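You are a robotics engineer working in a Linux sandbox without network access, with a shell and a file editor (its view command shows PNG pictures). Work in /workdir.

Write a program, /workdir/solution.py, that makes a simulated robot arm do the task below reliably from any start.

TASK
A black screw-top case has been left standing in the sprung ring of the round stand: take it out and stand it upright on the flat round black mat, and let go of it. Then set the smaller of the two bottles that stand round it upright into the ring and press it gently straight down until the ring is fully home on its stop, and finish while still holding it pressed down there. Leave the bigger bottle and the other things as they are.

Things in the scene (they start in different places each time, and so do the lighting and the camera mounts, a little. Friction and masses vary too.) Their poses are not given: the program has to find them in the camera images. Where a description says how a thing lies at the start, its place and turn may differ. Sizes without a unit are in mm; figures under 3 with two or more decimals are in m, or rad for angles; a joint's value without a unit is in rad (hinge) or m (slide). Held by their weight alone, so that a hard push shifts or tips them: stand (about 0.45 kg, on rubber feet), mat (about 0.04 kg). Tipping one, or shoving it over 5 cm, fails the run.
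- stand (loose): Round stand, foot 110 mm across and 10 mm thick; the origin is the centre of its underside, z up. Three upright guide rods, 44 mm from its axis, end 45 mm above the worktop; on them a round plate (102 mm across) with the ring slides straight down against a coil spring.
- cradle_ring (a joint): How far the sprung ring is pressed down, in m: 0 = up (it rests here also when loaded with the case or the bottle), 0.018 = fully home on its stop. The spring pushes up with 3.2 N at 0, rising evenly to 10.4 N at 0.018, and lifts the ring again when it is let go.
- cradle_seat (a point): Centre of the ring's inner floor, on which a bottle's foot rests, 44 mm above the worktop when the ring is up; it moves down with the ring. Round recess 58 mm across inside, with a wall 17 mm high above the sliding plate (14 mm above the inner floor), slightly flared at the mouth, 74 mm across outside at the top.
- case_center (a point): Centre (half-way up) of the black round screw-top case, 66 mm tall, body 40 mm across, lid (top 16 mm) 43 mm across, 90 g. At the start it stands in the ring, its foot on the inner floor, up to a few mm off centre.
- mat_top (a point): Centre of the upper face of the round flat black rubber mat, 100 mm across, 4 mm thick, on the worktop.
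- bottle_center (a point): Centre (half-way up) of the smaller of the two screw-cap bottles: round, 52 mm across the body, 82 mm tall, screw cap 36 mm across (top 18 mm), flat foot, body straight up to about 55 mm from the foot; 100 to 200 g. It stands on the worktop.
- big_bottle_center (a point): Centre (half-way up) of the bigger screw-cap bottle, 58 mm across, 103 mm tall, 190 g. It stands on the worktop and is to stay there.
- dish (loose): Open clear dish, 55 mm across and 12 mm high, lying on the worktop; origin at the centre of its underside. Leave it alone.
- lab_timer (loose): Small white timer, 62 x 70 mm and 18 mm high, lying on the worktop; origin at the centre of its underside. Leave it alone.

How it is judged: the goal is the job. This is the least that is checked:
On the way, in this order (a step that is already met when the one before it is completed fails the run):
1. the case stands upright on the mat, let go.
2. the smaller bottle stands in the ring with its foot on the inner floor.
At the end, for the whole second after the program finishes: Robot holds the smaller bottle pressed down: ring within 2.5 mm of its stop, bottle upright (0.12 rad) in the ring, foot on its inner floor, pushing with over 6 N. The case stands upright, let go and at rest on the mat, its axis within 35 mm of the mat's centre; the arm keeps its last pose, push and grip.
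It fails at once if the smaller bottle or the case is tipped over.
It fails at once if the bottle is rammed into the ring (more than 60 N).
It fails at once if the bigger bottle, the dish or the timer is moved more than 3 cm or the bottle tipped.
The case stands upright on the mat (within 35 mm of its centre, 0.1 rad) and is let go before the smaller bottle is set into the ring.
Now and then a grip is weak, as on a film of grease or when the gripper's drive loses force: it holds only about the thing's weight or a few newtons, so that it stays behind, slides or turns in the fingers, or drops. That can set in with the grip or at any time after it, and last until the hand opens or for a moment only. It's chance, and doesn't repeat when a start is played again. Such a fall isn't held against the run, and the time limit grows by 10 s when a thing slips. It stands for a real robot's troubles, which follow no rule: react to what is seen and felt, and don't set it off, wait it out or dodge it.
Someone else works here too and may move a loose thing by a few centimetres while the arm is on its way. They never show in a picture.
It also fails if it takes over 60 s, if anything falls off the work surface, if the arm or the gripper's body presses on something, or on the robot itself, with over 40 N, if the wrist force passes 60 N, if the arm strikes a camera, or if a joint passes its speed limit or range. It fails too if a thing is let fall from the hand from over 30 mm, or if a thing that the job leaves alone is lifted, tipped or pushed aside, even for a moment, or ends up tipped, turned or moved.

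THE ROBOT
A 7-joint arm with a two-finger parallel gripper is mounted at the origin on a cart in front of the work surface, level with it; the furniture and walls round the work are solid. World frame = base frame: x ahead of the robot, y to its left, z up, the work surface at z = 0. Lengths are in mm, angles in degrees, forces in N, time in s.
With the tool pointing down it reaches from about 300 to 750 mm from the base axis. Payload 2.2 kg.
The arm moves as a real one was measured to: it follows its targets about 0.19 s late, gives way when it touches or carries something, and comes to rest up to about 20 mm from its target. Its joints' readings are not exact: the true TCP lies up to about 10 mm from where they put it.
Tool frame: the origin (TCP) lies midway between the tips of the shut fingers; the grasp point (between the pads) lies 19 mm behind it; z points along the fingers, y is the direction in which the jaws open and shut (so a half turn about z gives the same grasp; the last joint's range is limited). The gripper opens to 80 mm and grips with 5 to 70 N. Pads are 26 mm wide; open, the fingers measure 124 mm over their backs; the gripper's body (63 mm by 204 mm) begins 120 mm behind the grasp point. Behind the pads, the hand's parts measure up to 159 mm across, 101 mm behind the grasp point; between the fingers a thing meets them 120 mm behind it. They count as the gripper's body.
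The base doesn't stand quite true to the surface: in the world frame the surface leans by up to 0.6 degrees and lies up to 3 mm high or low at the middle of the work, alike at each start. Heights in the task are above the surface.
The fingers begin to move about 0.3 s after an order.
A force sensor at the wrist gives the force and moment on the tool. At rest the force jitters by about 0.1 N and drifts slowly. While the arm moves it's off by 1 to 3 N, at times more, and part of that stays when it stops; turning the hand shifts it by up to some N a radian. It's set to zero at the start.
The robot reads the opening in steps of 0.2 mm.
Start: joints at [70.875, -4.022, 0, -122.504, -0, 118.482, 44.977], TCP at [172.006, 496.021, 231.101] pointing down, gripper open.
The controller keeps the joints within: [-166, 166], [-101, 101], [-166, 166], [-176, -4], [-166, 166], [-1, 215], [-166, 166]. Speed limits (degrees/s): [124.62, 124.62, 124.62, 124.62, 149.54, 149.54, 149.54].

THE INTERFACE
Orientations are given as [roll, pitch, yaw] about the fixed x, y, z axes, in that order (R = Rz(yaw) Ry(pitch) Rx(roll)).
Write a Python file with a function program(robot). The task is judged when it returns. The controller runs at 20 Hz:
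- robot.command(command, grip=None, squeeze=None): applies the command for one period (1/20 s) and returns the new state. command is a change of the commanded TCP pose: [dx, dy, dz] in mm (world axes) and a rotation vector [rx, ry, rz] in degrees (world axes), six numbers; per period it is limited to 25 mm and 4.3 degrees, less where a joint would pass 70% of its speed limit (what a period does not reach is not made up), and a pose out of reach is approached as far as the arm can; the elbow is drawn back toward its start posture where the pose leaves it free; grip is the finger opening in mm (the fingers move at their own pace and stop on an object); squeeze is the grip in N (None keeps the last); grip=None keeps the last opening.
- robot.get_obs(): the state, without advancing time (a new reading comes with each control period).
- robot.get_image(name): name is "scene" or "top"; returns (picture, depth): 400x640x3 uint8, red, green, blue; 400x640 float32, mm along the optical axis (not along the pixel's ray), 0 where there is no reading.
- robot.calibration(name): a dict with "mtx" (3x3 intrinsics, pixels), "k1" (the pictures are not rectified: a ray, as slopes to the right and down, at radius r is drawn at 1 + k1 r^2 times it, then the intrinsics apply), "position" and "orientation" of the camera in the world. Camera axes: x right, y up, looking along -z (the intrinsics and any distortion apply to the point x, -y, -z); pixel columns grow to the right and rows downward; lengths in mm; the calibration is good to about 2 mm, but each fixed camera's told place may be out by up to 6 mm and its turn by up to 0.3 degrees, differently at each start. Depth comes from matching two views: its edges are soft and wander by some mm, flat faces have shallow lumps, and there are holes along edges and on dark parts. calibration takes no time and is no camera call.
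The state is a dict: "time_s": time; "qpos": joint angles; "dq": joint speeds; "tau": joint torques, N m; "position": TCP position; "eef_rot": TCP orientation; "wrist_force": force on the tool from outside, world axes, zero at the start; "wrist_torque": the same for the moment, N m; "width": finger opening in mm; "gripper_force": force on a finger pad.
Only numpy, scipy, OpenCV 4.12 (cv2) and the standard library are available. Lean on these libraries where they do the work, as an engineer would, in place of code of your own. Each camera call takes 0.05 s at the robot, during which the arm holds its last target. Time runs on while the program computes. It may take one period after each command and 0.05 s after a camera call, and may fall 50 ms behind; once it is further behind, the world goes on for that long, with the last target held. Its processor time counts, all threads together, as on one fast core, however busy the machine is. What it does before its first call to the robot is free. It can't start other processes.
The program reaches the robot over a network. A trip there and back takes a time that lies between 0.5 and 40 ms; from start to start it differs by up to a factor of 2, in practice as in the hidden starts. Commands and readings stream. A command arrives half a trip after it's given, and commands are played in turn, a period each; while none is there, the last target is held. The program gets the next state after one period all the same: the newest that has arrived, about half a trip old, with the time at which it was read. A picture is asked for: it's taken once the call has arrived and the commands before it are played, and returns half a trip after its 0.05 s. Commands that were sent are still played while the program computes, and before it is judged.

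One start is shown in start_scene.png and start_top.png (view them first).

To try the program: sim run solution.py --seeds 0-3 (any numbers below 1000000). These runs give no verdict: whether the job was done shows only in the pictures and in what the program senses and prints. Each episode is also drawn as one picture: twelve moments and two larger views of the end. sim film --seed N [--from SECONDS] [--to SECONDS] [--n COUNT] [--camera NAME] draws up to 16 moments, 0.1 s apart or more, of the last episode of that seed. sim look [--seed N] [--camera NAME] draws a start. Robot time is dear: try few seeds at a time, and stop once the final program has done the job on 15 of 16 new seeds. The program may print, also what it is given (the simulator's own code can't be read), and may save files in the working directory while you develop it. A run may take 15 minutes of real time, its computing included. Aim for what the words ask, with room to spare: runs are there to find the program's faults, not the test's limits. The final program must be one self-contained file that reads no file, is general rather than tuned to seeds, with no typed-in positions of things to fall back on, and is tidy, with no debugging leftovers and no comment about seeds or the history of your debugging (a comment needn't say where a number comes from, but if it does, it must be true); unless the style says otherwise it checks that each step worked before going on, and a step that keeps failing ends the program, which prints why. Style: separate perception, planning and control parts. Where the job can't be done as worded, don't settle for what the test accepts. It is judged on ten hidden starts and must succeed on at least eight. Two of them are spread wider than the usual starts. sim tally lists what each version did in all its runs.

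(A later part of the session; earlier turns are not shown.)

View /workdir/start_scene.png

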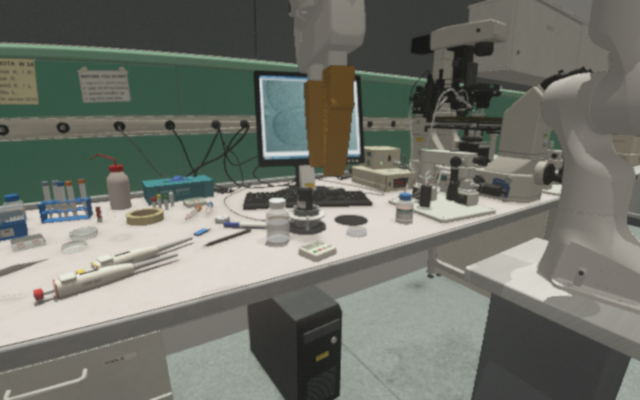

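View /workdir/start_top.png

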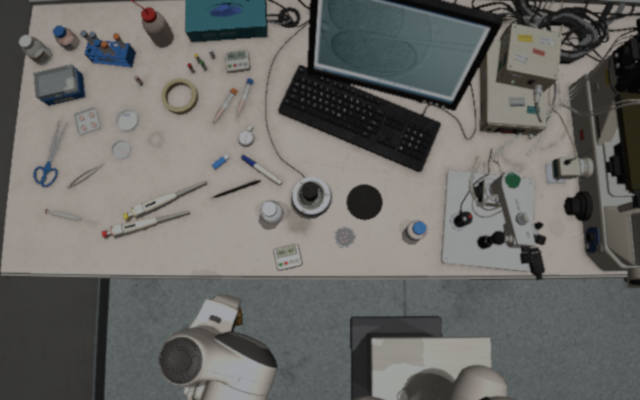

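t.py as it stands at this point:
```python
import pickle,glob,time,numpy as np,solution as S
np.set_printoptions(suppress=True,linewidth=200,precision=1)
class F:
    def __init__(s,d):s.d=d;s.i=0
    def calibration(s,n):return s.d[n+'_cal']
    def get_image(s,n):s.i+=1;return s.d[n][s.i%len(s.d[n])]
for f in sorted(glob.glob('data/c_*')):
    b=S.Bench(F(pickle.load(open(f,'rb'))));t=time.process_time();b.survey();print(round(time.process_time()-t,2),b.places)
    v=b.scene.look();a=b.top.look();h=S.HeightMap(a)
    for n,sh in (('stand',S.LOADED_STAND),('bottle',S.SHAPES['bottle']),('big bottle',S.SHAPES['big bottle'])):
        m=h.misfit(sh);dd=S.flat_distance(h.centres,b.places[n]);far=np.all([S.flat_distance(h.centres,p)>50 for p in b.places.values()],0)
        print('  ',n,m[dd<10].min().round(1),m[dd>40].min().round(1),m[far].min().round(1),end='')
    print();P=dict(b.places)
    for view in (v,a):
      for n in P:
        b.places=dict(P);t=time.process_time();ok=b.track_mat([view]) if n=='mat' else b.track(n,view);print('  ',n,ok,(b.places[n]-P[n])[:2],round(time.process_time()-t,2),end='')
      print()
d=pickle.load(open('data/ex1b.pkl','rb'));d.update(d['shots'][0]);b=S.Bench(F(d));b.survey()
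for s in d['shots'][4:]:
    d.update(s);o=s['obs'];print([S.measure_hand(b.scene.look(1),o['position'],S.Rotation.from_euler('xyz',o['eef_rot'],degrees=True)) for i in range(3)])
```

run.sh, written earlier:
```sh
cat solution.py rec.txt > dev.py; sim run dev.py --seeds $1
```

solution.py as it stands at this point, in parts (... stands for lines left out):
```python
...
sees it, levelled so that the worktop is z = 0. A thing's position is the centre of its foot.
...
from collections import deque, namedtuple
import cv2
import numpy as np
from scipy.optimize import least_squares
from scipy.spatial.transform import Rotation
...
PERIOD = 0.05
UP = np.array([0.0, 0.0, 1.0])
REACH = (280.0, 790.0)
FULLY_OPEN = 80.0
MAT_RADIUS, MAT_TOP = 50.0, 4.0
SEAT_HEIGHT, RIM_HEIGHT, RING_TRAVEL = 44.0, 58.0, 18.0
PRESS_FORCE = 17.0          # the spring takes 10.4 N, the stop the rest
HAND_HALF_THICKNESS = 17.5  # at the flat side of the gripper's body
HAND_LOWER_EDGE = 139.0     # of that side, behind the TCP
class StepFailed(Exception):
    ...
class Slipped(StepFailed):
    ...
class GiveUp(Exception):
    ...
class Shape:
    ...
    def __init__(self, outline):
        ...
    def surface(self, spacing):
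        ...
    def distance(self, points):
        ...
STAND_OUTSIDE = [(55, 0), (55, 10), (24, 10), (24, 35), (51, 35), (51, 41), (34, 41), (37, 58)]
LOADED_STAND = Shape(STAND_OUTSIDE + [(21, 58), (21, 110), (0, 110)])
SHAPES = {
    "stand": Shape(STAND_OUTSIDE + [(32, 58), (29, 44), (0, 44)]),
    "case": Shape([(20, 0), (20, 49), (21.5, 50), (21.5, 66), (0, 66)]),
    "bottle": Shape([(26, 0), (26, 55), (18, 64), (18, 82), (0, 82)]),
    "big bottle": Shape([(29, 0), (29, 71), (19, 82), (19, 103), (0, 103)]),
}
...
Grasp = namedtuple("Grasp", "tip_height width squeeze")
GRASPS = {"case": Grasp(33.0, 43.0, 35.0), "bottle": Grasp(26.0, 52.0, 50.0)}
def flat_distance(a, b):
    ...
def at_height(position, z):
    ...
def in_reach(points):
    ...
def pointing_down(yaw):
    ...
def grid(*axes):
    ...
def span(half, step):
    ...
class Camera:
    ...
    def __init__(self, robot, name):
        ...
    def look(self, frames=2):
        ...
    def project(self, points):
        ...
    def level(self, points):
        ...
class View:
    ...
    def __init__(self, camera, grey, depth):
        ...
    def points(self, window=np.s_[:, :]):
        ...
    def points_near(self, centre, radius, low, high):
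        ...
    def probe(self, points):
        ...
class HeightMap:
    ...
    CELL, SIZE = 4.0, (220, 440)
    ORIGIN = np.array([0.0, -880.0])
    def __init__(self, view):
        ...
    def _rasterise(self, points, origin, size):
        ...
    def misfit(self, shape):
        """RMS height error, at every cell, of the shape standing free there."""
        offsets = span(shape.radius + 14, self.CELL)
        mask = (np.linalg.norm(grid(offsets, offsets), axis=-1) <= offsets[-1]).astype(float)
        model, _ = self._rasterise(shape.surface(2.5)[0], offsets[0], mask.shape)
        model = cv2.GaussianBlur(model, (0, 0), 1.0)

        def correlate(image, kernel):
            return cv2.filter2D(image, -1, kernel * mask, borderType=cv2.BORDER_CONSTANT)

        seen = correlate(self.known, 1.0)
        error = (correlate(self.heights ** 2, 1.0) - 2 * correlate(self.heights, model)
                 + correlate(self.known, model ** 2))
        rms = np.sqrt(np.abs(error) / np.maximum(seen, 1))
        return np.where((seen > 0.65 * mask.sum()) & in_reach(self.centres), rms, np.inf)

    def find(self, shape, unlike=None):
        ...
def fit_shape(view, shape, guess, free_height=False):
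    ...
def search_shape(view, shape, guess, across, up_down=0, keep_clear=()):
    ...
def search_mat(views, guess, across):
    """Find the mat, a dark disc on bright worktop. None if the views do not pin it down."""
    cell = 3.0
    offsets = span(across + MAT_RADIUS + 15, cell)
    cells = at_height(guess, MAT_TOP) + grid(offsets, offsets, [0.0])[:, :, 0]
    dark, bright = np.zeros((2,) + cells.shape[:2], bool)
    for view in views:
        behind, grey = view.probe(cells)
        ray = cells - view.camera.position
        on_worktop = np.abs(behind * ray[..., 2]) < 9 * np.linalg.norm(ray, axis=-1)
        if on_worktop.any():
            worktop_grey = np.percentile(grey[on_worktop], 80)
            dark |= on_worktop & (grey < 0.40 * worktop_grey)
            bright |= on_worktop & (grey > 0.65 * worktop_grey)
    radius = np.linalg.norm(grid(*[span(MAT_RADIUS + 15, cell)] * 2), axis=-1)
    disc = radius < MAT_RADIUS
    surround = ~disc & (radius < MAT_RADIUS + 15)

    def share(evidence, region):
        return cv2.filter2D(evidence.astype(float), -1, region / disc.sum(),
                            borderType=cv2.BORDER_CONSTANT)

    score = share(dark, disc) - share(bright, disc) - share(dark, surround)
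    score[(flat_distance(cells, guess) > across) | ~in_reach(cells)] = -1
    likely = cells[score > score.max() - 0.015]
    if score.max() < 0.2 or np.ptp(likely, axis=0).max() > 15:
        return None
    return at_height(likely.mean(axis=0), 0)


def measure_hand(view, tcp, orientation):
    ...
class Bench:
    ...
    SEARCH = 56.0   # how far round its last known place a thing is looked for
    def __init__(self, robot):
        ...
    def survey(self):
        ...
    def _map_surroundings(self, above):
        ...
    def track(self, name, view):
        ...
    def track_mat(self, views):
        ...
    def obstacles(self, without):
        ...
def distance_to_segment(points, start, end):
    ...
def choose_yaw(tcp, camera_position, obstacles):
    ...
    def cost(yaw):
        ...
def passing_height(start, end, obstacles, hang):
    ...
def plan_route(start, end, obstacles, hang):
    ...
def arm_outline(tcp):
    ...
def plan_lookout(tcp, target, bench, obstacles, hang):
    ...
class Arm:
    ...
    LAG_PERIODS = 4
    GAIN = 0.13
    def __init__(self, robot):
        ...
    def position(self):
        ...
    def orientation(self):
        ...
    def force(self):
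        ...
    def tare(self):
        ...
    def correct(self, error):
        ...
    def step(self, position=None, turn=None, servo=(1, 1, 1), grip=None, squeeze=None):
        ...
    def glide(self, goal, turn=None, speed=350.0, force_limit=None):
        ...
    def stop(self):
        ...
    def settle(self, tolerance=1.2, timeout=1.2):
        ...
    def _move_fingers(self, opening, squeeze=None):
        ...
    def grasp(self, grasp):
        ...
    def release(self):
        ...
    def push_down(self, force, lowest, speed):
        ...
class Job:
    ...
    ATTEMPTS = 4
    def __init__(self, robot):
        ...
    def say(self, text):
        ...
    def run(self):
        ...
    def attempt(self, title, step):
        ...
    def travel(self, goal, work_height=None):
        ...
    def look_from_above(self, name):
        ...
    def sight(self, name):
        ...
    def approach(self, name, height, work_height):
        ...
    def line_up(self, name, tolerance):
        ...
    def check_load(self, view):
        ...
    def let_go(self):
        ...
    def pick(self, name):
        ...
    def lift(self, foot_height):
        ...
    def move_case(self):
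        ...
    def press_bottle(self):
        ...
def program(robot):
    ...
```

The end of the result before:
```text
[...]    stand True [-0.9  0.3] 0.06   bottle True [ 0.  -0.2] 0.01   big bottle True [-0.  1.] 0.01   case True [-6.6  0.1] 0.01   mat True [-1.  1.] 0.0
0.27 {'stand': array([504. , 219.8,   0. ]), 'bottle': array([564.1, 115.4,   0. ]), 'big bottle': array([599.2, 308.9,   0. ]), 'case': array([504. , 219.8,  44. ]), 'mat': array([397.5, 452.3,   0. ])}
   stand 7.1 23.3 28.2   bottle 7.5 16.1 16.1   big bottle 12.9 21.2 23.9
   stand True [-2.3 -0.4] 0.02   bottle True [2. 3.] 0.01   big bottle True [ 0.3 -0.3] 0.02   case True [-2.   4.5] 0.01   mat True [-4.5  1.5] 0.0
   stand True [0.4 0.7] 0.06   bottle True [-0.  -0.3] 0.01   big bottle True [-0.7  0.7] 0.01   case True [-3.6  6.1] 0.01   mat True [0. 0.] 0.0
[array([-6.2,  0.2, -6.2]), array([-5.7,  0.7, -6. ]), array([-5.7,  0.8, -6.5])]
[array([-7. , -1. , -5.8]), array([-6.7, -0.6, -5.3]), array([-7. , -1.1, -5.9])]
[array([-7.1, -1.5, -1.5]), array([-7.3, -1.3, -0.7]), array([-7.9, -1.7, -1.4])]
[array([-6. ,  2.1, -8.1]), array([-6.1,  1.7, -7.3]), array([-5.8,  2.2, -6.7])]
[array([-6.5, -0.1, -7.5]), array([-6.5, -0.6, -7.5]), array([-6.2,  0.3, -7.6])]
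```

```bash
cd /workdir; python3 - <<'E'
s=open('solution.py').read()
s=s.replace("cells = at_height(guess, MAT_TOP) +","cells = at_height(guess, MAT_TOP / 2) +")
s=s.replace("(0, 0), 1.0)","(0, 0), 1.0)").replace("shape.surface(2.5)[0], offsets[0]","shape.surface(2.5)[0] * [0.94, 0.94, 1], offsets[0]")
open('solution.py','w').write(s)
E
OMP_NUM_THREADS=1 python3 t.py | grep -E "stand [0-9]"; sh run.sh 0-3
```

```text
   stand 7.4 20.3 20.3   bottle 8.8 17.2 17.2   big bottle 16.4 16.7 16.7
   stand 9.3 22.6 27.5   bottle 8.2 16.2 16.2   big bottle 11.1 17.2 22.5
   stand 6.6 22.2 27.9   bottle 9.4 14.5 14.5   big bottle 10.4 16.1 21.9
   stand 9.3 21.8 27.7   bottle 9.3 15.7 15.7   big bottle 12.0 15.5 23.0
   stand 7.2 21.0 25.9   bottle 8.1 15.2 15.2   big bottle 12.9 19.3 21.8
   stand 7.6 20.7 26.3   bottle 6.9 15.0 15.0   big bottle 12.1 19.8 20.9
   stand 6.5 20.5 24.9   bottle 6.8 16.7 16.7   big bottle 13.2 16.2 19.9
   stand 6.7 20.4 26.2   bottle 7.3 15.8 15.8   big bottle 15.4 17.3 21.0
seed 0: ran (34.0 s, 0.33 s of it while the program computed)
  peaks (forces smoothed over 0.04 s; joint_speed as a share of its limit): {'wrist_N': 16.45, 'joint_speed': 0.56}
  printed:
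      0.0 s  surveying the bench: done
      0.0 s  {'stand': array([509., 244.,   0.]), 'bottle': array([410. ,  47.6,   0. ]), 'big bottle': array([490.7, 430. ,   0. ]), 'case': array([509., 244.,  44.]), 'mat': array([618.5, 316. ,   0. ])}
      3.6 s  hand [-7.4 -1.6 -6.1] offset [-7.4 -1.6 -6.1]
      3.6 s  case seen True moved [2.5 0.5 0. ]
      6.8 s  grasp 39.8 F [-0.2 -0.2  1.5] err [ 0.4  1.7 -1.7]
      8.3 s  load [  0.5  -0.2 -34.9] was [ -0.   -0.  -31.3]
     11.0 s  load [ -1.6  -1.4 -39.6] was [  0.5  -0.2 -34.9]
     11.0 s  mat seen True moved [ 0.3 -2.   0. ]
     15.4 s  touch [-1.9 -1.8 -3.2] F [-2.  -0.8  3.3]
     16.8 s  case True [-0.7  0.1  4. ]
     16.8 s  moving the case to the mat: done
     19.4 s  hand [ 0.5 -0.1  2.6] offset [-6.8 -1.7 -3.4]
     19.4 s  bottle seen True moved [1.7 0.7 0. ]
     22.8 s  grasp 48.6 F [-0.   0.1  0. ] err [ 0.5  0.8 -1.2]
     24.3 s  load [ -3.   -1.8 -28.5] was [ -0.   -0.  -24.8]
     27.2 s  load [ -0.3   0.9 -31. ] was [ -3.   -1.8 -28.5]
     27.2 s  stand seen True moved [-0.3 -0.1  0. ]
     28.8 s  lined [-2.9 -2.4 69.5]
     32.5 s  pressed True [ 0.5 -0.2 21.7] F [-2.9 -2.1 16.6] rot [-179.8   -0.2  -35.6]
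     32.5 s  load [ -2.   -0.8 -31.1] was [ -0.3   0.9 -31. ]
     32.5 s  pressing the bottle home: done
    data/r28323
seed 1: ran (35.04 s, 0.32 s of it while the program computed)
  peaks (forces smoothed over 0.04 s; joint_speed as a share of its limit): {'wrist_N': 16.38, 'joint_speed': 0.57}
  printed:
      0.0 s  surveying the bench: done
      0.0 s  {'stand': array([524.5, 322.8,   0. ]), 'bottle': array([637.7, 248.4,   0. ]), 'big bottle': array([643. , 247.3,   0. ]), 'case': array([524.5, 322.8,  44. ]), 'mat': array([470.5,  63.3,   0. ])}
      3.4 s  hand [ 2.7 -0.5 -5. ] offset [ 2.7 -0.5 -5. ]
      3.4 s  case seen True moved [-1.  -2.1  0. ]
      7.4 s  grasp 39.8 F [-0.4 -0.3  0.4] err [-0.6 -0.3  0.6]
      9.2 s  load [ -0.   -0.  -34.6] was [ -0.   -0.  -33.6]
     12.1 s  load [ -0.1  -1.6 -33.9] was [ -0.   -0.  -34.6]
     12.1 s  mat seen True moved [-4.5  4.5  0. ]
     16.0 s  touch [-1.6 -0.4  1. ] F [-2.  -0.5  3.4]
     17.3 s  case True [-1.8 -1.6  4. ]
     17.3 s  moving the case to the mat: done
     20.2 s  hand [ 0.4  1.9 -2.8] offset [ 3.   1.4 -7.8]
     20.2 s  bottle seen True moved [ 2.2 -0.1  0. ]
     23.4 s  grasp 47.9 F [-0.2  0.3  0.5] err [0.6 0.5 0.6]
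     24.9 s  load [ -2.1  -0.1 -30.5] was [ -0.   -0.  -26.6]
     28.1 s  load [ -1.7  -0.4 -28.7] was [ -2.1  -0.1 -30.5]
     28.1 s  stand seen True moved [-0.5 -0.   0. ]
     29.6 s  lined [ 2.5  1.6 71.5]
     33.6 s  pressed True [ 0.9  0.5 23.3] F [-2.6 -1.5 16.5] rot [-179.6   -0.3  -31.9]
     33.6 s  load [ -1.3  -1.1 -29. ] was [ -1.7  -0.4 -28.7]
     33.6 s  pressing the bottle home: done
    data/r28300
seed 2: ran (35.08 s, 0.33 s of it while the program computed)
  peaks (forces smoothed over 0.04 s; joint_speed as a share of its limit): {'wrist_N': 17.78, 'joint_speed': 0.5}; upsets: ['mat was moved 19 mm at 5.1 s']
  printed:
      0.0 s  surveying the bench: done
      0.0 s  {'stand': array([519.8, 281.1,   0. ]), 'bottle': array([483.2, 534.2,   0. ]), 'big bottle': array([633.4, 308. ,   0. ]), 'case': array([519.8, 281.1,  44. ]), 'mat': array([444.8, 117.6,   0. ])}
      3.5 s  hand [-2.4  6.3 -4.8] offset [-2.4  6.3 -4.8]
      3.5 s  case seen True moved [2.4 2.  0. ]
      6.5 s  grasp 39.8 F [-0.3 -0.1  1.5] err [ 0.5  1.2 -1.7]
      8.0 s  load [ -0.6  -0.6 -34.9] was [ -0.   -0.  -31.3]
     10.8 s  load [ -0.8  -1.9 -31.8] was [ -0.6  -0.6 -34.9]
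     10.8 s  mat seen True moved [ 14. -10.   0.]
     10.8 s  the mat has moved
     12.1 s  load [ -0.9  -1.6 -32.4] was [ -0.8  -1.9 -31.8]
     12.1 s  mat seen True moved [1.5 0.  0. ]
     15.3 s  touch [ 0.9 -0.2  0.8] F [-1.9 -0.4  3.3]
     16.6 s  case True [ 1.  -1.1  4. ]
     16.6 s  moving the case to the mat: done
     19.6 s  hand [-2.6 -2.1 -1. ] offset [-5.1  4.2 -5.8]
     19.6 s  bottle seen True moved [-0.2 -0.5  0. ]
     23.7 s  grasp 48.2 F [-0.2 -0.2  1.3] err [ 0.8  1.1 -1.1]
     25.2 s  load [ -1.3  -2.3 -25.2] was [ -0.   -0.  -24.9]
     28.3 s  load [  2.    0.9 -26.5] was [ -1.3  -2.3 -25.2]
     28.3 s  stand seen True moved [-0.4 -0.1  0. ]
     29.8 s  lined [ 0.4  1.6 67.1]
     33.6 s  pressed True [ 0.6  0.2 22.1] F [-4.  -1.9 16.9] rot [-1.799e+02 -1.000e-01 -3.260e+01]
     33.6 s  load [  0.4   0.3 -25.6] was [  2.    0.9 -26.5]
     33.6 s  pressing the bottle home: done
    data/r26931
seed 3: ran (37.11 s, 0.34 s of it while the program computed)
  peaks (forces smoothed over 0.04 s; joint_speed as a share of its limit): {'wrist_N': 17.49, 'joint_speed': 0.41}; upsets: ['mat was moved 25 mm at 2.3 s']
  printed:
      0.0 s  surveying the bench: done
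      0.0 s  {'stand': array([484.7, 295.6,   0. ]), 'bottle': array([557.8, 108.1,   0. ]), 'big bottle': array([482.5, 471.2,   0. ]), 'case': array([484.7, 295.6,  44. ]), 'mat': array([613.7, 276.1,   0. ])}
      3.6 s  hand [-4.   5.8 -8.7] offset [-4.   5.8 -8.7]
      3.6 s  case seen True moved [-5.1  0.6  0. ]
      7.8 s  grasp 39.8 F [-0.4 -0.1  0.4] err [ 1.5  0.7 -0.1]
      9.6 s  load [ -1.    0.6 -36.7] was [ -0.   -0.  -32.9]
     12.3 s  load [ -2.5   2.6 -39.6] was [ -1.    0.6 -36.7]
     12.3 s  mat seen True moved [-15.   25.5   0. ]
     12.3 s  the mat has moved
     14.5 s  load [ -2.    0.9 -37.9] was [ -2.5   2.6 -39.6]
     14.5 s  mat seen True moved [-5.1  3.   0. ]
     18.9 s  touch [ 0.2  0.2 -0.6] F [-1.1 -0.4  3.6]
     20.2 s  case True [1.1 1.7 4. ]
     20.2 s  moving the case to the mat: done
     22.5 s  hand [2.3 1.2 3.2] offset [-1.7  6.9 -5.5]
     22.5 s  bottle seen True moved [-0.1  1.9  0. ]
     25.9 s  grasp 48.0 F [-0.2 -0.  -0. ] err [ 0.5  0.5 -1.2]
     27.4 s  load [ -1.2   0.2 -31.3] was [ -0.   -0.  -24.8]
     30.3 s  load [ -0.2  -1.2 -29.5] was [ -1.2   0.2 -31.3]
     30.3 s  stand seen True moved [-0.8  0.5  0. ]
     31.8 s  lined [ 2.5  0.3 72. ]
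     35.6 s  pressed True [ 0.1  1.  21.8] F [-3.8 -1.3 16.8] rot [-1.797e+02 -1.000e-01 -3.420e+01]
     35.6 s  load [ -1.3  -3.4 -27.6] was [ -0.2  -1.2 -29.5]
     35.6 s  pressing the bottle home: done
    data/r28456
seed 0 drawn, picture: /workdir/pics/film_13_0.png
seed 1 drawn, picture: /workdir/pics/film_13_1.png
seed 2 drawn, picture: /workdir/pics/film_13_2.png
seed 3 drawn, picture: /workdir/pics/film_13_3.png
4 run
```

View /workdir/pics/film_13_0.png

```bash
cd /workdir; cat > lg.py <<'E'
import pickle,sys,numpy as np
np.set_printoptions(suppress=True,linewidth=200,precision=1,floatmode='fixed')
d=pickle.load(open('data/r%s.pkl'%sys.argv[1],'rb'));p=np.array([172.006,496.021,231.101]);k=int(sys.argv[4]) if len(sys.argv)>4 else 2
for i,(c,g,o) in enumerate(d['log']):
    p=p+c[:3]
    if float(sys.argv[2])<o['time_s']<float(sys.argv[3]) and i%k==0:print('%.2f'%o['time_s'],o['position'],p-o['position'],(o['eef_rot'][:2]+90)%180-90,o['wrist_force'],'%.1f %.1f'%(o['width'],o['gripper_force']))
E
python3 lg.py 28323 19 33
```

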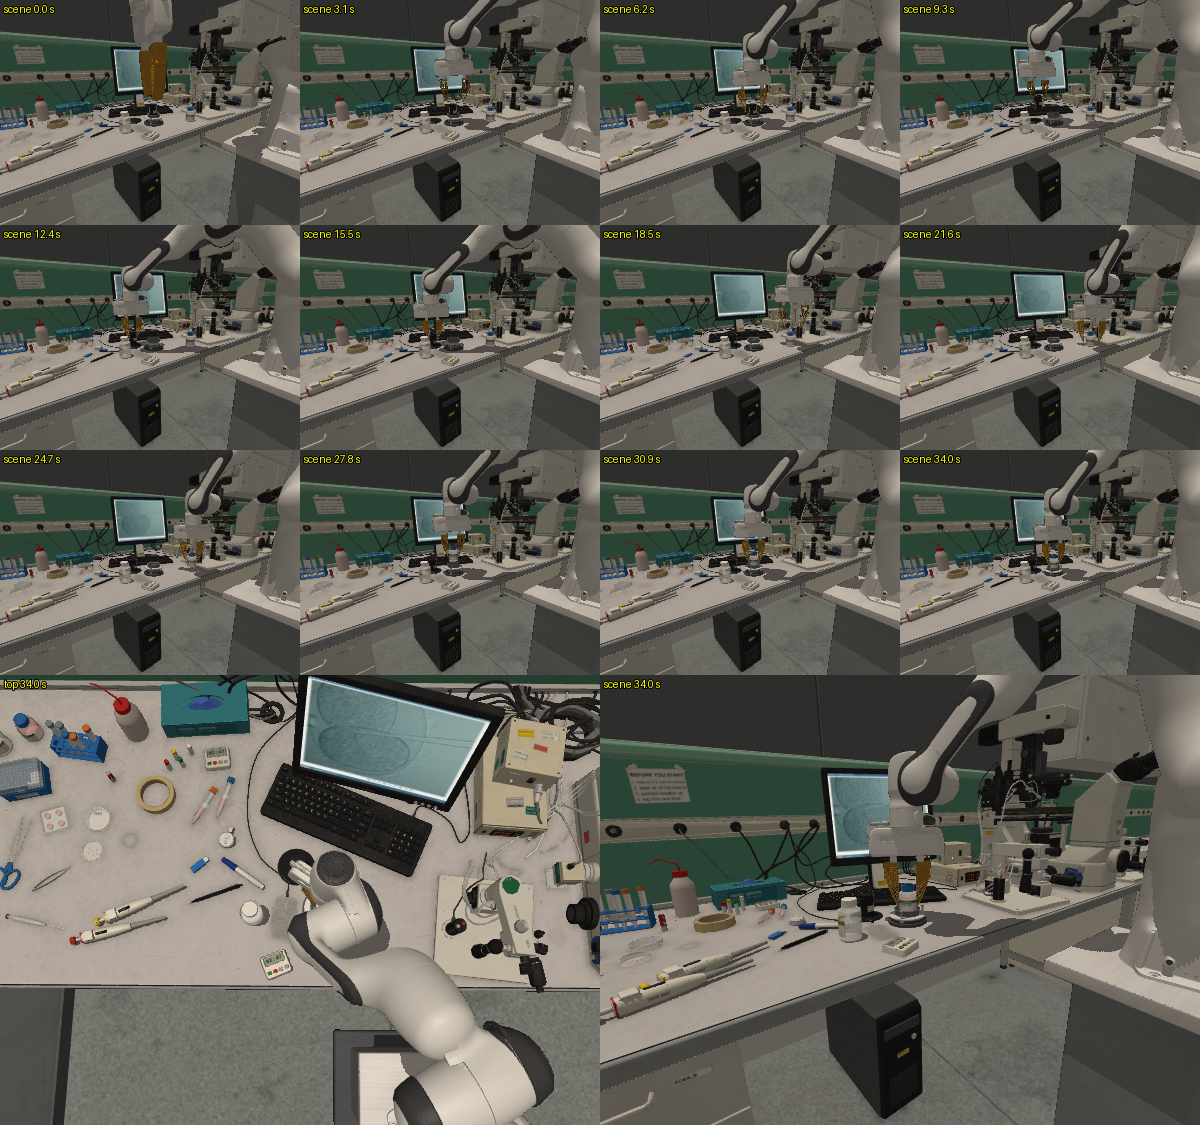

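```text
19.05 [412.1  50.0 114.5] [12.0 -2.9  0.8] [0.7 0.1] [ 1.5 -4.4  0.2] 80.0 0.0
19.15 [412.7  49.4 113.8] [12.8 -2.5  1.1] [0.7 0.1] [ 1.4 -4.4  0.1] 80.0 0.0
19.25 [413.6  49.1 113.3] [13.0 -2.2  1.5] [0.6 0.0] [ 1.0 -4.2  0.2] 80.0 0.0
19.35 [415.1  48.9 112.9] [12.5 -1.9  1.8] [ 0.5 -0.0] [ 1.4 -4.4 -0.3] 80.0 0.0
19.62 [418.5  48.9 112.2] [10.1 -1.5  2.6] [ 0.3 -0.1] [ 1.7 -4.0  0.1] 80.0 0.0
19.72 [419.1  48.9 112.0] [ 9.9 -1.0  3.0] [ 0.3 -0.1] [ 1.3 -4.2  0.3] 80.0 0.0
19.82 [419.7  49.1 112.1] [ 8.8 -1.2  3.2] [ 0.3 -0.2] [ 1.3 -4.4  0.3] 80.0 0.0
19.92 [420.3  49.5 112.2] [ 7.8 -1.4  3.4] [ 0.3 -0.2] [ 1.5 -4.3  0.2] 80.0 0.0
20.02 [420.6  49.6 112.3] [ 7.0 -1.4  3.2] [ 0.3 -0.3] [ 1.5 -4.1 -0.0] 80.0 0.0
20.12 [420.6  49.7 112.4] [ 6.5 -1.4  1.5] [ 0.3 -0.3] [ 1.3 -4.2  0.2] 80.0 0.0
20.22 [420.6  49.6 112.3] [ 6.0 -1.3 -1.8] [ 0.2 -0.3] [ 1.4 -4.2  0.3] 80.0 0.0
20.32 [420.3  49.6 111.7] [ 5.8 -1.2 -6.3] [ 0.2 -0.3] [ 1.6 -4.2  0.4] 80.0 0.0
20.42 [419.4  49.3 109.9] [  6.2  -0.7 -11.1] [-0.1 -0.2] [ 1.4 -4.2  0.4] 80.0 0.0
20.52 [419.5  49.1 106.5] [  6.0  -0.3 -15.5] [-0.2 -0.2] [ 1.1 -4.4  0.6] 80.0 0.0
20.62 [420.3  48.9 101.3] [  4.9   0.1 -18.9] [-0.3 -0.2] [ 2.0 -4.2  0.2] 80.0 0.0
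20.72 [420.6  48.8  94.0] [  4.1   0.5 -20.5] [-0.3 -0.3] [ 1.4 -4.5 -0.2] 80.0 0.0
20.82 [420.5  48.6  85.3] [  3.7   1.0 -20.8] [-0.4 -0.3] [ 1.3 -4.4  0.0] 80.0 0.0
20.92 [420.0  48.4  76.0] [  3.7   1.5 -20.1] [-0.4 -0.4] [ 1.1 -4.5 -0.5] 80.0 0.0
21.02 [419.4  48.3  66.7] [  4.0   2.1 -18.6] [-0.5 -0.4] [ 1.3 -4.1  0.1] 80.0 0.0
21.12 [419.0  48.2  58.0] [  4.2   2.6 -16.6] [-0.5 -0.4] [ 2.0 -3.9 -0.1] 80.0 0.0
21.22 [418.6  48.1  50.0] [  4.5   3.2 -13.9] [-0.5 -0.5] [ 2.2 -4.6  0.4] 80.0 0.0
21.32 [418.4  48.0  42.8] [  4.8   3.8 -10.7] [-0.6 -0.5] [ 1.2 -3.9 -0.3] 80.0 0.0
21.42 [418.4  48.0  37.0] [ 4.7  4.3 -7.1] [-0.6 -0.5] [ 1.5 -3.8  0.2] 80.0 0.0
21.52 [418.5  48.3  32.5] [ 4.7  4.5 -3.2] [-0.6 -0.5] [ 1.3 -4.3 -0.0] 80.0 0.0
21.62 [418.4  48.8  29.6] [ 4.9  4.4 -0.4] [-0.5 -0.4] [ 1.5 -4.0 -0.2] 80.0 0.0
21.72 [418.3  49.4  28.2] [5.0 4.0 1.0] [-0.5 -0.3] [ 1.7 -4.2 -0.0] 80.0 0.0
21.82 [418.4  50.0  28.0] [4.9 3.5 1.6] [-0.4 -0.3] [ 1.7 -4.1  0.1] 80.0 0.0
21.92 [418.6  50.4  28.0] [4.8 3.1 1.9] [-0.3 -0.2] [ 1.5 -4.1  0.4] 80.0 0.0
22.02 [418.7  50.6  28.1] [4.7 2.9 1.9] [-0.3 -0.2] [ 1.6 -4.2  0.1] 80.0 0.0
22.12 [418.8  50.7  28.1] [4.6 2.8 1.9] [-0.2 -0.1] [ 1.6 -4.3  0.2] 80.0 0.0
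22.22 [418.8  50.6  28.1] [4.6 2.9 1.8] [-0.2 -0.1] [ 1.5 -4.3  0.2] 80.0 0.0
22.32 [418.8  50.6  28.1] [4.6 2.9 1.8] [-0.2 -0.1] [ 1.5 -4.1  0.2] 76.6 0.0
22.42 [418.8  50.6  28.1] [4.6 2.9 1.9] [-0.2 -0.1] [ 1.5 -4.3  0.2] 67.5 0.0
22.52 [418.8  50.6  28.1] [4.6 2.9 1.9] [-0.2 -0.1] [ 1.4 -4.1  0.2] 57.6 0.0
22.62 [419.1  50.8  28.2] [4.3 2.7 1.8] [-0.2 -0.2] [ 1.3 -4.5  0.6] 48.6 50.1
22.72 [419.1  50.8  28.2] [4.3 2.7 1.8] [-0.2 -0.2] [ 1.4 -4.3  0.3] 48.6 50.0
22.82 [419.1  50.8  28.2] [4.2 2.6 3.0] [-0.2 -0.2] [ 1.6 -4.0 -0.2] 48.6 50.0
22.92 [419.1  50.8  28.2] [ 4.1  2.4 10.6] [-0.2 -0.2] [ 1.5 -4.2  0.1] 48.6 50.0
23.02 [419.1  50.7  28.2] [ 3.9  2.2 17.9] [-0.2 -0.2] [ 1.5 -4.0 -1.0] 48.6 50.0
23.12 [419.7  50.7  29.1] [ 3.2  2.0 18.5] [-0.1 -0.2] [ 1.3 -4.1 -2.0] 48.6 50.0
23.22 [421.8  50.7  32.0] [ 0.7  1.9 17.1] [ 0.3 -0.4] [ 1.3 -4.1 -1.5] 48.6 50.0
23.32 [423.5  50.6  35.2] [-2.0  1.7 15.9] [ 0.5 -0.6] [ 1.5 -4.1 -1.5] 48.6 50.0
23.42 [423.8  50.4  37.7] [-3.6  1.8 15.5] [ 0.6 -0.6] [ 1.5 -4.0 -1.5] 48.6 50.0
23.52 [423.3  50.1  39.8] [-4.5  2.0 15.4] [ 0.6 -0.5] [ 1.4 -3.7 -1.8] 48.6 50.0
23.62 [422.5  50.0  41.7] [-4.8  2.1 15.0] [ 0.5 -0.4] [ 1.6 -4.2 -1.7] 48.6 50.0
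23.72 [421.6  49.9  43.7] [-4.9  2.2 14.0] [ 0.4 -0.4] [ 1.2 -4.1 -1.3] 48.6 50.0
23.82 [420.9  49.9  45.6] [-4.9  2.2 12.7] [ 0.3 -0.3] [ 1.8 -4.3 -1.7] 48.6 50.0
23.92 [420.2  50.0  47.0] [-4.8  2.1 11.3] [ 0.2 -0.2] [ 1.7 -4.5 -1.7] 48.6 50.0
24.02 [419.5  50.1  47.9] [-4.5  2.0 10.1] [ 0.2 -0.2] [ 1.4 -4.0 -1.8] 48.6 50.0
24.12 [418.8  50.0  48.1] [-4.0  2.0  9.4] [ 0.2 -0.1] [ 1.6 -4.0 -1.6] 48.6 50.0
24.22 [418.2  50.0  47.9] [-3.4  2.0  9.1] [ 0.1 -0.1] [ 1.8 -4.1 -1.4] 48.6 50.0
24.40 [417.5  49.9  47.5] [-2.5  2.1 10.6] [ 0.1 -0.1] [ 1.6 -4.3 -1.7] 48.6 50.0
24.50 [417.3  49.9  47.4] [-2.0  2.1 21.1] [ 0.1 -0.0] [ 1.6 -4.4 -1.7] 48.6 50.0
24.60 [416.7  49.8  48.0] [-1.1  2.3 37.8] [-0.0  0.0] [ 1.8 -4.2 -2.0] 48.6 50.0
24.70 [414.9  49.6  52.7] [ 1.4  2.5 50.4] [-0.3  0.2] [ 0.8 -4.2 -3.2] 48.6 50.0
24.80 [414.7  49.7  64.7] [ 2.6  2.5 49.1] [-0.5  0.4] [ 0.6 -4.2 -2.6] 48.6 50.0
24.90 [416.6  50.1  82.0] [ 2.0  3.0 33.6] [-0.4  0.4] [ 1.4 -3.8 -1.7] 48.6 50.0
25.00 [419.0  50.6  97.8] [ 3.2  9.2 18.9] [0.1 0.2] [ 1.1 -4.7 -0.6] 48.6 50.0
25.10 [420.4  51.7 106.8] [ 8.2 20.9 10.8] [ 0.5 -0.1] [ 1.2 -4.7 -0.8] 48.6 50.0
25.20 [421.6  55.4 109.7] [15.9 35.5  6.9] [ 0.7 -0.3] [ 1.5 -5.3 -1.3] 48.6 50.0
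25.30 [424.6  63.5 111.4] [24.1 49.8  3.7] [ 0.7 -0.5] [ 0.8 -5.9 -1.3] 48.6 50.0
25.40 [430.9  78.0 112.9] [30.3 60.3  0.1] [ 0.9 -0.7] [ 0.5 -4.9 -1.3] 48.6 50.0
25.50 [440.4  98.4 113.6] [33.8 65.7 -2.9] [ 1.0 -0.8] [ 1.9 -5.1 -1.6] 48.6 50.0
25.60 [452.0 123.2 113.1] [34.8 65.9 -4.7] [ 1.0 -0.8] [ 2.1 -5.6 -2.1] 48.6 50.0
25.70 [464.1 150.3 111.2] [33.9 61.2 -5.2] [ 1.1 -0.6] [ 0.6 -4.4 -1.0] 48.6 50.0
25.80 [476.1 177.4 108.5] [31.3 52.5 -4.5] [ 1.1 -0.3] [ 1.0 -3.9 -2.0] 48.6 50.0
25.90 [487.2 202.1 105.2] [27.0 40.8 -2.3] [1.1 0.2] [ 2.0 -3.0 -1.9] 48.6 50.0
26.00 [496.7 222.9 101.7] [21.3 26.8  0.8] [1.1 0.7] [ 1.5 -3.1 -1.6] 48.6 50.0
26.10 [504.6 238.0  98.5] [15.1 12.8  4.6] [1.0 1.0] [ 2.4 -3.1 -0.9] 48.6 50.0
26.20 [510.3 246.9  96.1] [11.3  4.2  8.3] [0.8 1.1] [ 1.8 -3.2 -2.5] 48.6 50.0
26.30 [513.8 250.6  95.1] [ 9.1  0.4 11.2] [0.5 1.2] [ 2.1 -3.0 -2.3] 48.6 50.0
26.40 [516.2 251.3  95.8] [ 7.4 -1.2 12.6] [0.4 1.1] [ 2.2 -4.1 -1.8] 48.6 50.0
26.50 [517.8 251.3  97.7] [ 5.8 -2.1 12.4] [0.3 1.0] [ 1.7 -3.6 -1.3] 48.6 50.0
26.60 [519.2 251.0  99.5] [ 4.0 -2.7 11.8] [0.2 0.9] [ 1.6 -3.6 -1.3] 48.6 50.0
26.70 [520.3 250.5 100.6] [ 2.2 -3.0 11.6] [0.1 0.8] [ 1.8 -3.4 -1.7] 48.6 50.0
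26.80 [520.7 250.1 100.8] [ 0.8 -3.2 11.9] [0.1 0.6] [ 1.7 -3.9 -1.7] 48.6 50.0
26.90 [520.8 249.7 100.7] [-0.3 -3.4 12.6] [-0.0  0.6] [ 1.6 -3.8 -1.8] 48.6 50.0
27.00 [520.8 249.6 100.7] [-1.3 -3.8 13.2] [-0.1  0.5] [ 1.6 -3.6 -1.7] 48.6 50.0
27.10 [520.8 249.6 100.7] [-2.4 -4.3 13.8] [-0.1  0.4] [ 1.9 -3.6 -1.8] 48.6 50.0
27.20 [520.7 249.7 101.0] [-3.4 -4.8 14.0] [-0.1  0.3] [ 1.6 -3.8 -1.7] 48.6 50.0
27.47 [520.6 249.8 103.3] [-5.0 -6.0 12.2] [-0.1  0.2] [ 1.8 -3.5 -1.4] 48.6 50.0
27.57 [520.4 249.6 103.8] [-8.0 -8.4 11.6] [-0.1  0.1] [ 2.0 -3.5 -1.4] 48.6 50.0
27.67 [519.2 248.6 103.7] [-7.7 -7.8 11.5] [-0.2  0.2] [ 1.8 -3.4 -1.8] 48.6 50.0
27.77 [517.0 246.5 103.4] [-6.3 -6.2 11.6] [-0.3  0.2] [ 1.9 -3.4 -1.5] 48.6 50.0
27.87 [514.9 244.9 103.4] [-5.0 -4.9 11.4] [-0.5  0.2] [ 1.7 -4.1 -1.5] 48.6 50.0
27.97 [513.3 243.9 103.6] [-3.5 -3.7 11.2] [-0.6  0.2] [ 1.8 -3.9 -1.8] 48.6 50.0
28.07 [512.1 243.3 103.8] [-2.1 -2.8 10.8] [-0.6  0.2] [ 1.9 -3.8 -1.5] 48.6 50.0
28.17 [511.2 242.9 103.9] [-0.7 -1.9 10.5] [-0.7  0.1] [ 2.1 -3.4 -1.5] 48.6 50.0
28.27 [510.8 242.8 103.9] [ 0.4 -1.2 10.2] [-0.7  0.1] [ 1.8 -3.5 -1.9] 48.6 50.0
28.37 [510.8 242.9 103.9] [ 1.2 -0.7  9.9] [-0.7  0.1] [ 1.8 -3.6 -1.5] 48.6 50.0
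28.47 [510.7 242.8 103.9] [ 2.0 -0.1  9.7] [-0.7  0.1] [ 2.0 -3.6 -1.5] 48.6 50.0
28.57 [510.8 242.8 103.9] [2.7 0.5 9.5] [-0.7  0.1] [ 2.0 -3.7 -1.6] 48.6 50.0
28.67 [510.8 242.7 103.9] [3.5 1.2 9.3] [-0.7  0.0] [ 2.1 -3.6 -1.8] 48.6 50.0
28.77 [510.8 242.7 103.8] [4.2 1.8 9.1] [-0.7  0.0] [ 1.9 -3.7 -1.6] 48.6 50.0
28.87 [510.8 242.7 103.8] [5.0 2.5 6.9] [-0.8  0.0] [ 2.0 -3.4 -1.5] 48.6 50.0
28.97 [511.0 242.7 103.9] [5.6 3.0 4.6] [-0.7 -0.0] [ 2.1 -3.5 -1.5] 48.6 50.0
29.07 [511.6 242.9 104.0] [5.6 3.4 2.3] [-0.6 -0.1] [ 2.0 -3.8 -1.3] 48.6 50.0
29.17 [512.1 243.1 103.7] [5.6 3.8 0.4] [-0.5 -0.2] [ 2.2 -3.9 -1.5] 48.6 50.0
29.27 [512.3 243.3 102.7] [ 5.8  4.1 -0.8] [-0.4 -0.3] [ 1.9 -3.8 -1.3] 48.6 50.0
29.37 [512.5 243.4 101.1] [ 6.0  4.4 -1.3] [-0.3 -0.3] [ 1.8 -3.9 -1.2] 48.6 50.0
29.47 [512.8 243.6  98.9] [ 6.0  4.7 -1.4] [-0.3 -0.3] [ 1.8 -3.5 -1.2] 48.6 50.0
29.57 [513.1 243.8  96.5] [ 5.9  4.8 -1.1] [-0.2 -0.3] [ 1.7 -3.7 -1.5] 48.6 50.0
29.67 [513.5 244.1  94.1] [ 5.7  4.9 -1.0] [-0.2 -0.3] [ 1.8 -3.6 -1.9] 48.6 50.0
29.77 [513.8 244.2  91.7] [ 5.4  5.0 -0.8] [-0.2 -0.3] [ 1.8 -3.4 -1.4] 48.6 50.0
29.87 [514.1 244.4  89.5] [ 5.1  5.0 -0.8] [-0.2 -0.3] [ 1.8 -3.6 -1.6] 48.6 50.0
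29.97 [514.4 244.5  87.3] [ 4.7  5.0 -0.8] [-0.2 -0.3] [ 2.1 -3.3 -1.5] 48.6 50.0
30.07 [514.5 244.6  85.2] [ 4.4  5.1 -0.9] [-0.2 -0.3] [ 2.0 -3.8 -1.4] 48.6 50.0
30.17 [514.5 244.6  83.0] [ 4.2  5.2 -0.9] [-0.2 -0.3] [ 2.1 -3.8 -1.2] 48.6 50.0
30.27 [514.4 244.6  80.8] [ 4.0  5.3 -0.9] [-0.2 -0.3] [ 2.1 -3.4 -1.4] 48.6 50.0
30.37 [514.4 244.6  78.6] [ 3.9  5.5 -0.9] [-0.2 -0.3] [ 1.9 -3.6 -1.5] 48.6 50.0
30.47 [514.3 244.6  76.4] [ 3.9  5.5 -0.9] [-0.2 -0.3] [ 2.1 -3.6 -1.6] 48.6 50.0
30.57 [514.3 244.7  74.3] [ 3.7  5.6 -1.0] [-0.1 -0.3] [ 1.5 -4.2  0.7] 48.6 50.0
30.67 [514.3 244.7  73.6] [ 3.6  5.7 -2.5] [-0.1 -0.3] [ 1.3 -4.0  1.3] 48.6 50.0
30.77 [514.3 244.7  73.4] [ 3.4  5.7 -4.5] [-0.1 -0.3] [ 1.2 -3.9  1.6] 48.6 50.0
30.87 [514.3 244.7  72.6] [ 3.3  5.9 -5.9] [-0.0 -0.3] [ 1.3 -4.0  2.1] 48.6 50.0
30.97 [514.2 244.7  71.3] [ 3.2  5.9 -6.7] [ 0.0 -0.3] [ 1.3 -4.1  2.4] 48.6 50.0
31.07 [514.3 244.7  69.7] [ 3.1  6.0 -7.4] [ 0.1 -0.3] [ 1.2 -4.3  3.0] 48.6 50.0
31.17 [514.3 244.7  68.3] [ 2.9  6.1 -8.2] [ 0.1 -0.3] [ 1.2 -4.3  3.5] 48.6 50.0
31.27 [514.2 244.8  66.9] [ 2.8  6.1 -9.0] [ 0.1 -0.2] [ 1.3 -4.2  3.6] 48.6 50.0
31.37 [514.3 244.8  65.7] [  2.6   6.2 -10.0] [ 0.1 -0.2] [ 1.0 -4.5  4.5] 48.6 50.0
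31.47 [514.3 244.8  64.4] [  2.5   6.2 -10.9] [ 0.1 -0.2] [ 0.7 -4.4  5.2] 48.6 50.0
31.57 [514.3 244.8  63.1] [  2.3   6.3 -11.8] [ 0.1 -0.2] [ 1.0 -4.8  5.7] 48.6 50.0
31.67 [514.3 244.8  61.7] [  2.1   6.2 -12.6] [ 0.1 -0.2] [ 0.9 -4.7  6.1] 48.6 50.0
31.77 [514.3 244.8  60.4] [  1.8   6.2 -13.5] [ 0.1 -0.2] [ 1.0 -4.5  6.6] 48.6 50.0
31.87 [514.3 244.9  59.1] [  1.7   6.1 -14.4] [ 0.1 -0.2] [ 0.8 -4.7  7.0] 48.6 50.0
31.97 [514.3 244.9  57.8] [  1.3   6.1 -15.3] [ 0.1 -0.2] [ 0.6 -4.9  7.6] 48.6 50.0
32.07 [514.3 244.9  56.5] [  1.0   5.9 -16.2] [ 0.2 -0.2] [ 0.8 -4.8  8.2] 48.6 50.0
32.17 [514.3 244.9  56.2] [  0.6   5.7 -17.8] [ 0.2 -0.2] [-0.4 -5.5 11.7] 48.6 50.0
32.27 [514.3 244.9  56.1] [  0.2   5.4 -18.8] [ 0.2 -0.2] [-0.5 -5.5 12.3] 48.6 50.0
32.37 [514.3 244.9  56.2] [ -0.2   5.0 -19.7] [ 0.2 -0.2] [-0.7 -5.5 13.6] 48.6 50.0
32.47 [514.3 244.9  56.1] [ -0.7   4.6 -20.2] [ 0.2 -0.2] [-0.8 -5.8 14.7] 48.6 50.0
```

```bash
cd /workdir; cat > idn.py <<'E'
import pickle,numpy as np,glob
from scipy.spatial.transform import Rotation as Rot
np.set_printoptions(suppress=True,linewidth=200,precision=2,floatmode='fixed')
DH=[(0,333,0),(0,0,-90),(0,316,90),(82.5,0,90),(-82.5,384,-90),(0,0,90),(88,0,90)]
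def fk(q):
    R=np.eye(3);p=np.zeros(3);ax=[];og=[]
    for (a,d,al),t in zip(DH,q):
        p=p+R[:,0]*a;R=R@Rot.from_euler('XZ',[al,t],degrees=True).as_matrix();p=p+R[:,2]*d;ax.append(R[:,2]);og.append(p)
    return np.array(ax),np.array(og),R
for f in sorted(glob.glob('data/r?????.pkl')):
    d=pickle.load(open(f,'rb'));p=np.array([172.006,496.021,231.101]);R=Rot.from_euler('xyz',[180,0,70.875],degrees=True)
    E=[];Q=[];T=[];Js=[];X=[];W=[]
    for c,g,o in d['log']:
        ax,og,Rf=fk(o['qpos']);J=np.r_[np.cross(ax,o['position']-og).T*np.pi/180,ax.T]
        e=np.r_[p-o['position'],(R*Rot.from_euler('xyz',o['eef_rot'],degrees=True).inv()).as_rotvec(degrees=True)]
        p=p+c[:3];R=Rot.from_rotvec(c[3:],degrees=True)*R
        E.append(np.linalg.pinv(J)@e);Q.append(o['qpos']);T.append(o['time_s']);W.append(o['wrist_force'][2])
    print(f,(o['position']-og[-1])@Rf)
    E,Q,T,W=map(np.array,(E,Q,T,W));V=np.gradient(Q,T,axis=0);A=np.gradient(V,T,axis=0)
    for j in range(7):
        m=(abs(V[:,j])>.4)&(abs(V[:,j])<25)&(W<.8)&(T>5)
        M=np.c_[V[m,j],A[m,j]*.01,np.sign(V[m,j]),np.ones(m.sum())];w=np.linalg.lstsq(M,E[m,j],rcond=None)[0]
        st=(abs(V[:,j])<.1)&(W<.8)&(T>5)
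        print(' j',j+1,m.sum(),'tau,m,delta,b',w,'res',(M@w-E[m,j]).std().round(2),'stuck range',np.percentile(E[st,j],[1,99]))
E
python3 idn.py
```

```text
data/r26931.pkl [ -0.00   0.00 312.30]
 j 1 333 tau,m,delta,b [ 0.16  1.26 -0.17  0.01] res 0.3 stuck range [-1.32  1.00]
 j 2 243 tau,m,delta,b [ 0.21  2.13  0.80 -0.76] res 0.49 stuck range [-1.59  0.54]
 j 3 350 tau,m,delta,b [ 0.20  0.50 -0.33  0.17] res 0.26 stuck range [-1.22  0.45]
 j 4 170 tau,m,delta,b [ 0.24  1.87  0.64 -0.14] res 0.64 stuck range [-1.41  1.34]
 j 5 199 tau,m,delta,b [ 0.26  0.11  0.50 -0.04] res 0.41 stuck range [-1.19  1.55]
 j 6 247 tau,m,delta,b [0.18 1.31 1.20 0.10] res 0.41 stuck range [-1.35  1.65]
 j 7 136 tau,m,delta,b [0.18 0.77 0.97 0.03] res 0.38 stuck range [-1.61  0.96]
data/r28300.pkl [ -0.00   0.00 312.30]
 j 1 278 tau,m,delta,b [ 0.12  1.09 -0.05  0.24] res 0.2 stuck range [-0.36  1.10]
 j 2 252 tau,m,delta,b [ 0.20  2.23  0.80 -0.76] res 0.56 stuck range [-1.91  0.58]
 j 3 290 tau,m,delta,b [ 0.19  0.97 -0.13 -0.13] res 0.22 stuck range [-1.02  0.92]
 j 4 214 tau,m,delta,b [ 0.24  1.93  0.52 -0.09] res 0.72 stuck range [-1.18  0.99]
 j 5 127 tau,m,delta,b [0.30 0.62 0.58 0.13] res 0.31 stuck range [-1.06  1.31]
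 j 6 238 tau,m,delta,b [0.17 1.40 1.26 0.05] res 0.35 stuck range [-1.41  1.57]
 j 7 118 tau,m,delta,b [0.12 1.26 0.75 0.00] res 0.42 stuck range [-1.53  1.34]
data/r28323.pkl [ -0.00   0.00 312.30]
 j 1 298 tau,m,delta,b [0.13 1.44 0.09 0.14] res 0.21 stuck range [-0.45  1.45]
 j 2 250 tau,m,delta,b [ 0.21  2.57  0.88 -0.85] res 0.47 stuck range [-2.07  0.34]
 j 3 279 tau,m,delta,b [ 0.19  0.28 -0.09  0.02] res 0.16 stuck range [-0.42  0.60]
 j 4 185 tau,m,delta,b [0.26 1.80 0.66 0.01] res 0.68 stuck range [-1.49  0.91]
 j 5 99 tau,m,delta,b [0.17 0.38 1.13 0.14] res 0.34 stuck range [-1.36  1.42]
 j 6 283 tau,m,delta,b [0.21 1.14 1.22 0.02] res 0.5 stuck range [-1.60  1.47]
 j 7 124 tau,m,delta,b [ 0.09  0.46  1.41 -0.02] res 0.25 stuck range [-1.48  1.35]
data/r28456.pkl [ -0.00   0.00 312.30]
 j 1 322 tau,m,delta,b [0.14 1.58 0.05 0.03] res 0.36 stuck range [-0.74  1.09]
 j 2 256 tau,m,delta,b [ 0.20  2.50  0.87 -0.76] res 0.47 stuck range [-2.03  0.48]
 j 3 327 tau,m,delta,b [ 0.16  0.79 -0.05  0.09] res 0.3 stuck range [-1.11  0.69]
 j 4 219 tau,m,delta,b [ 0.29  2.22  0.61 -0.12] res 0.62 stuck range [-1.39  0.86]
 j 5 111 tau,m,delta,b [0.31 0.68 0.88 0.18] res 0.26 stuck range [-1.21  1.48]
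 j 6 261 tau,m,delta,b [0.18 1.64 1.24 0.06] res 0.37 stuck range [-1.41  1.59]
 j 7 155 tau,m,delta,b [ 0.17  1.52  1.07 -0.04] res 0.32 stuck range [-1.37  1.23]
```

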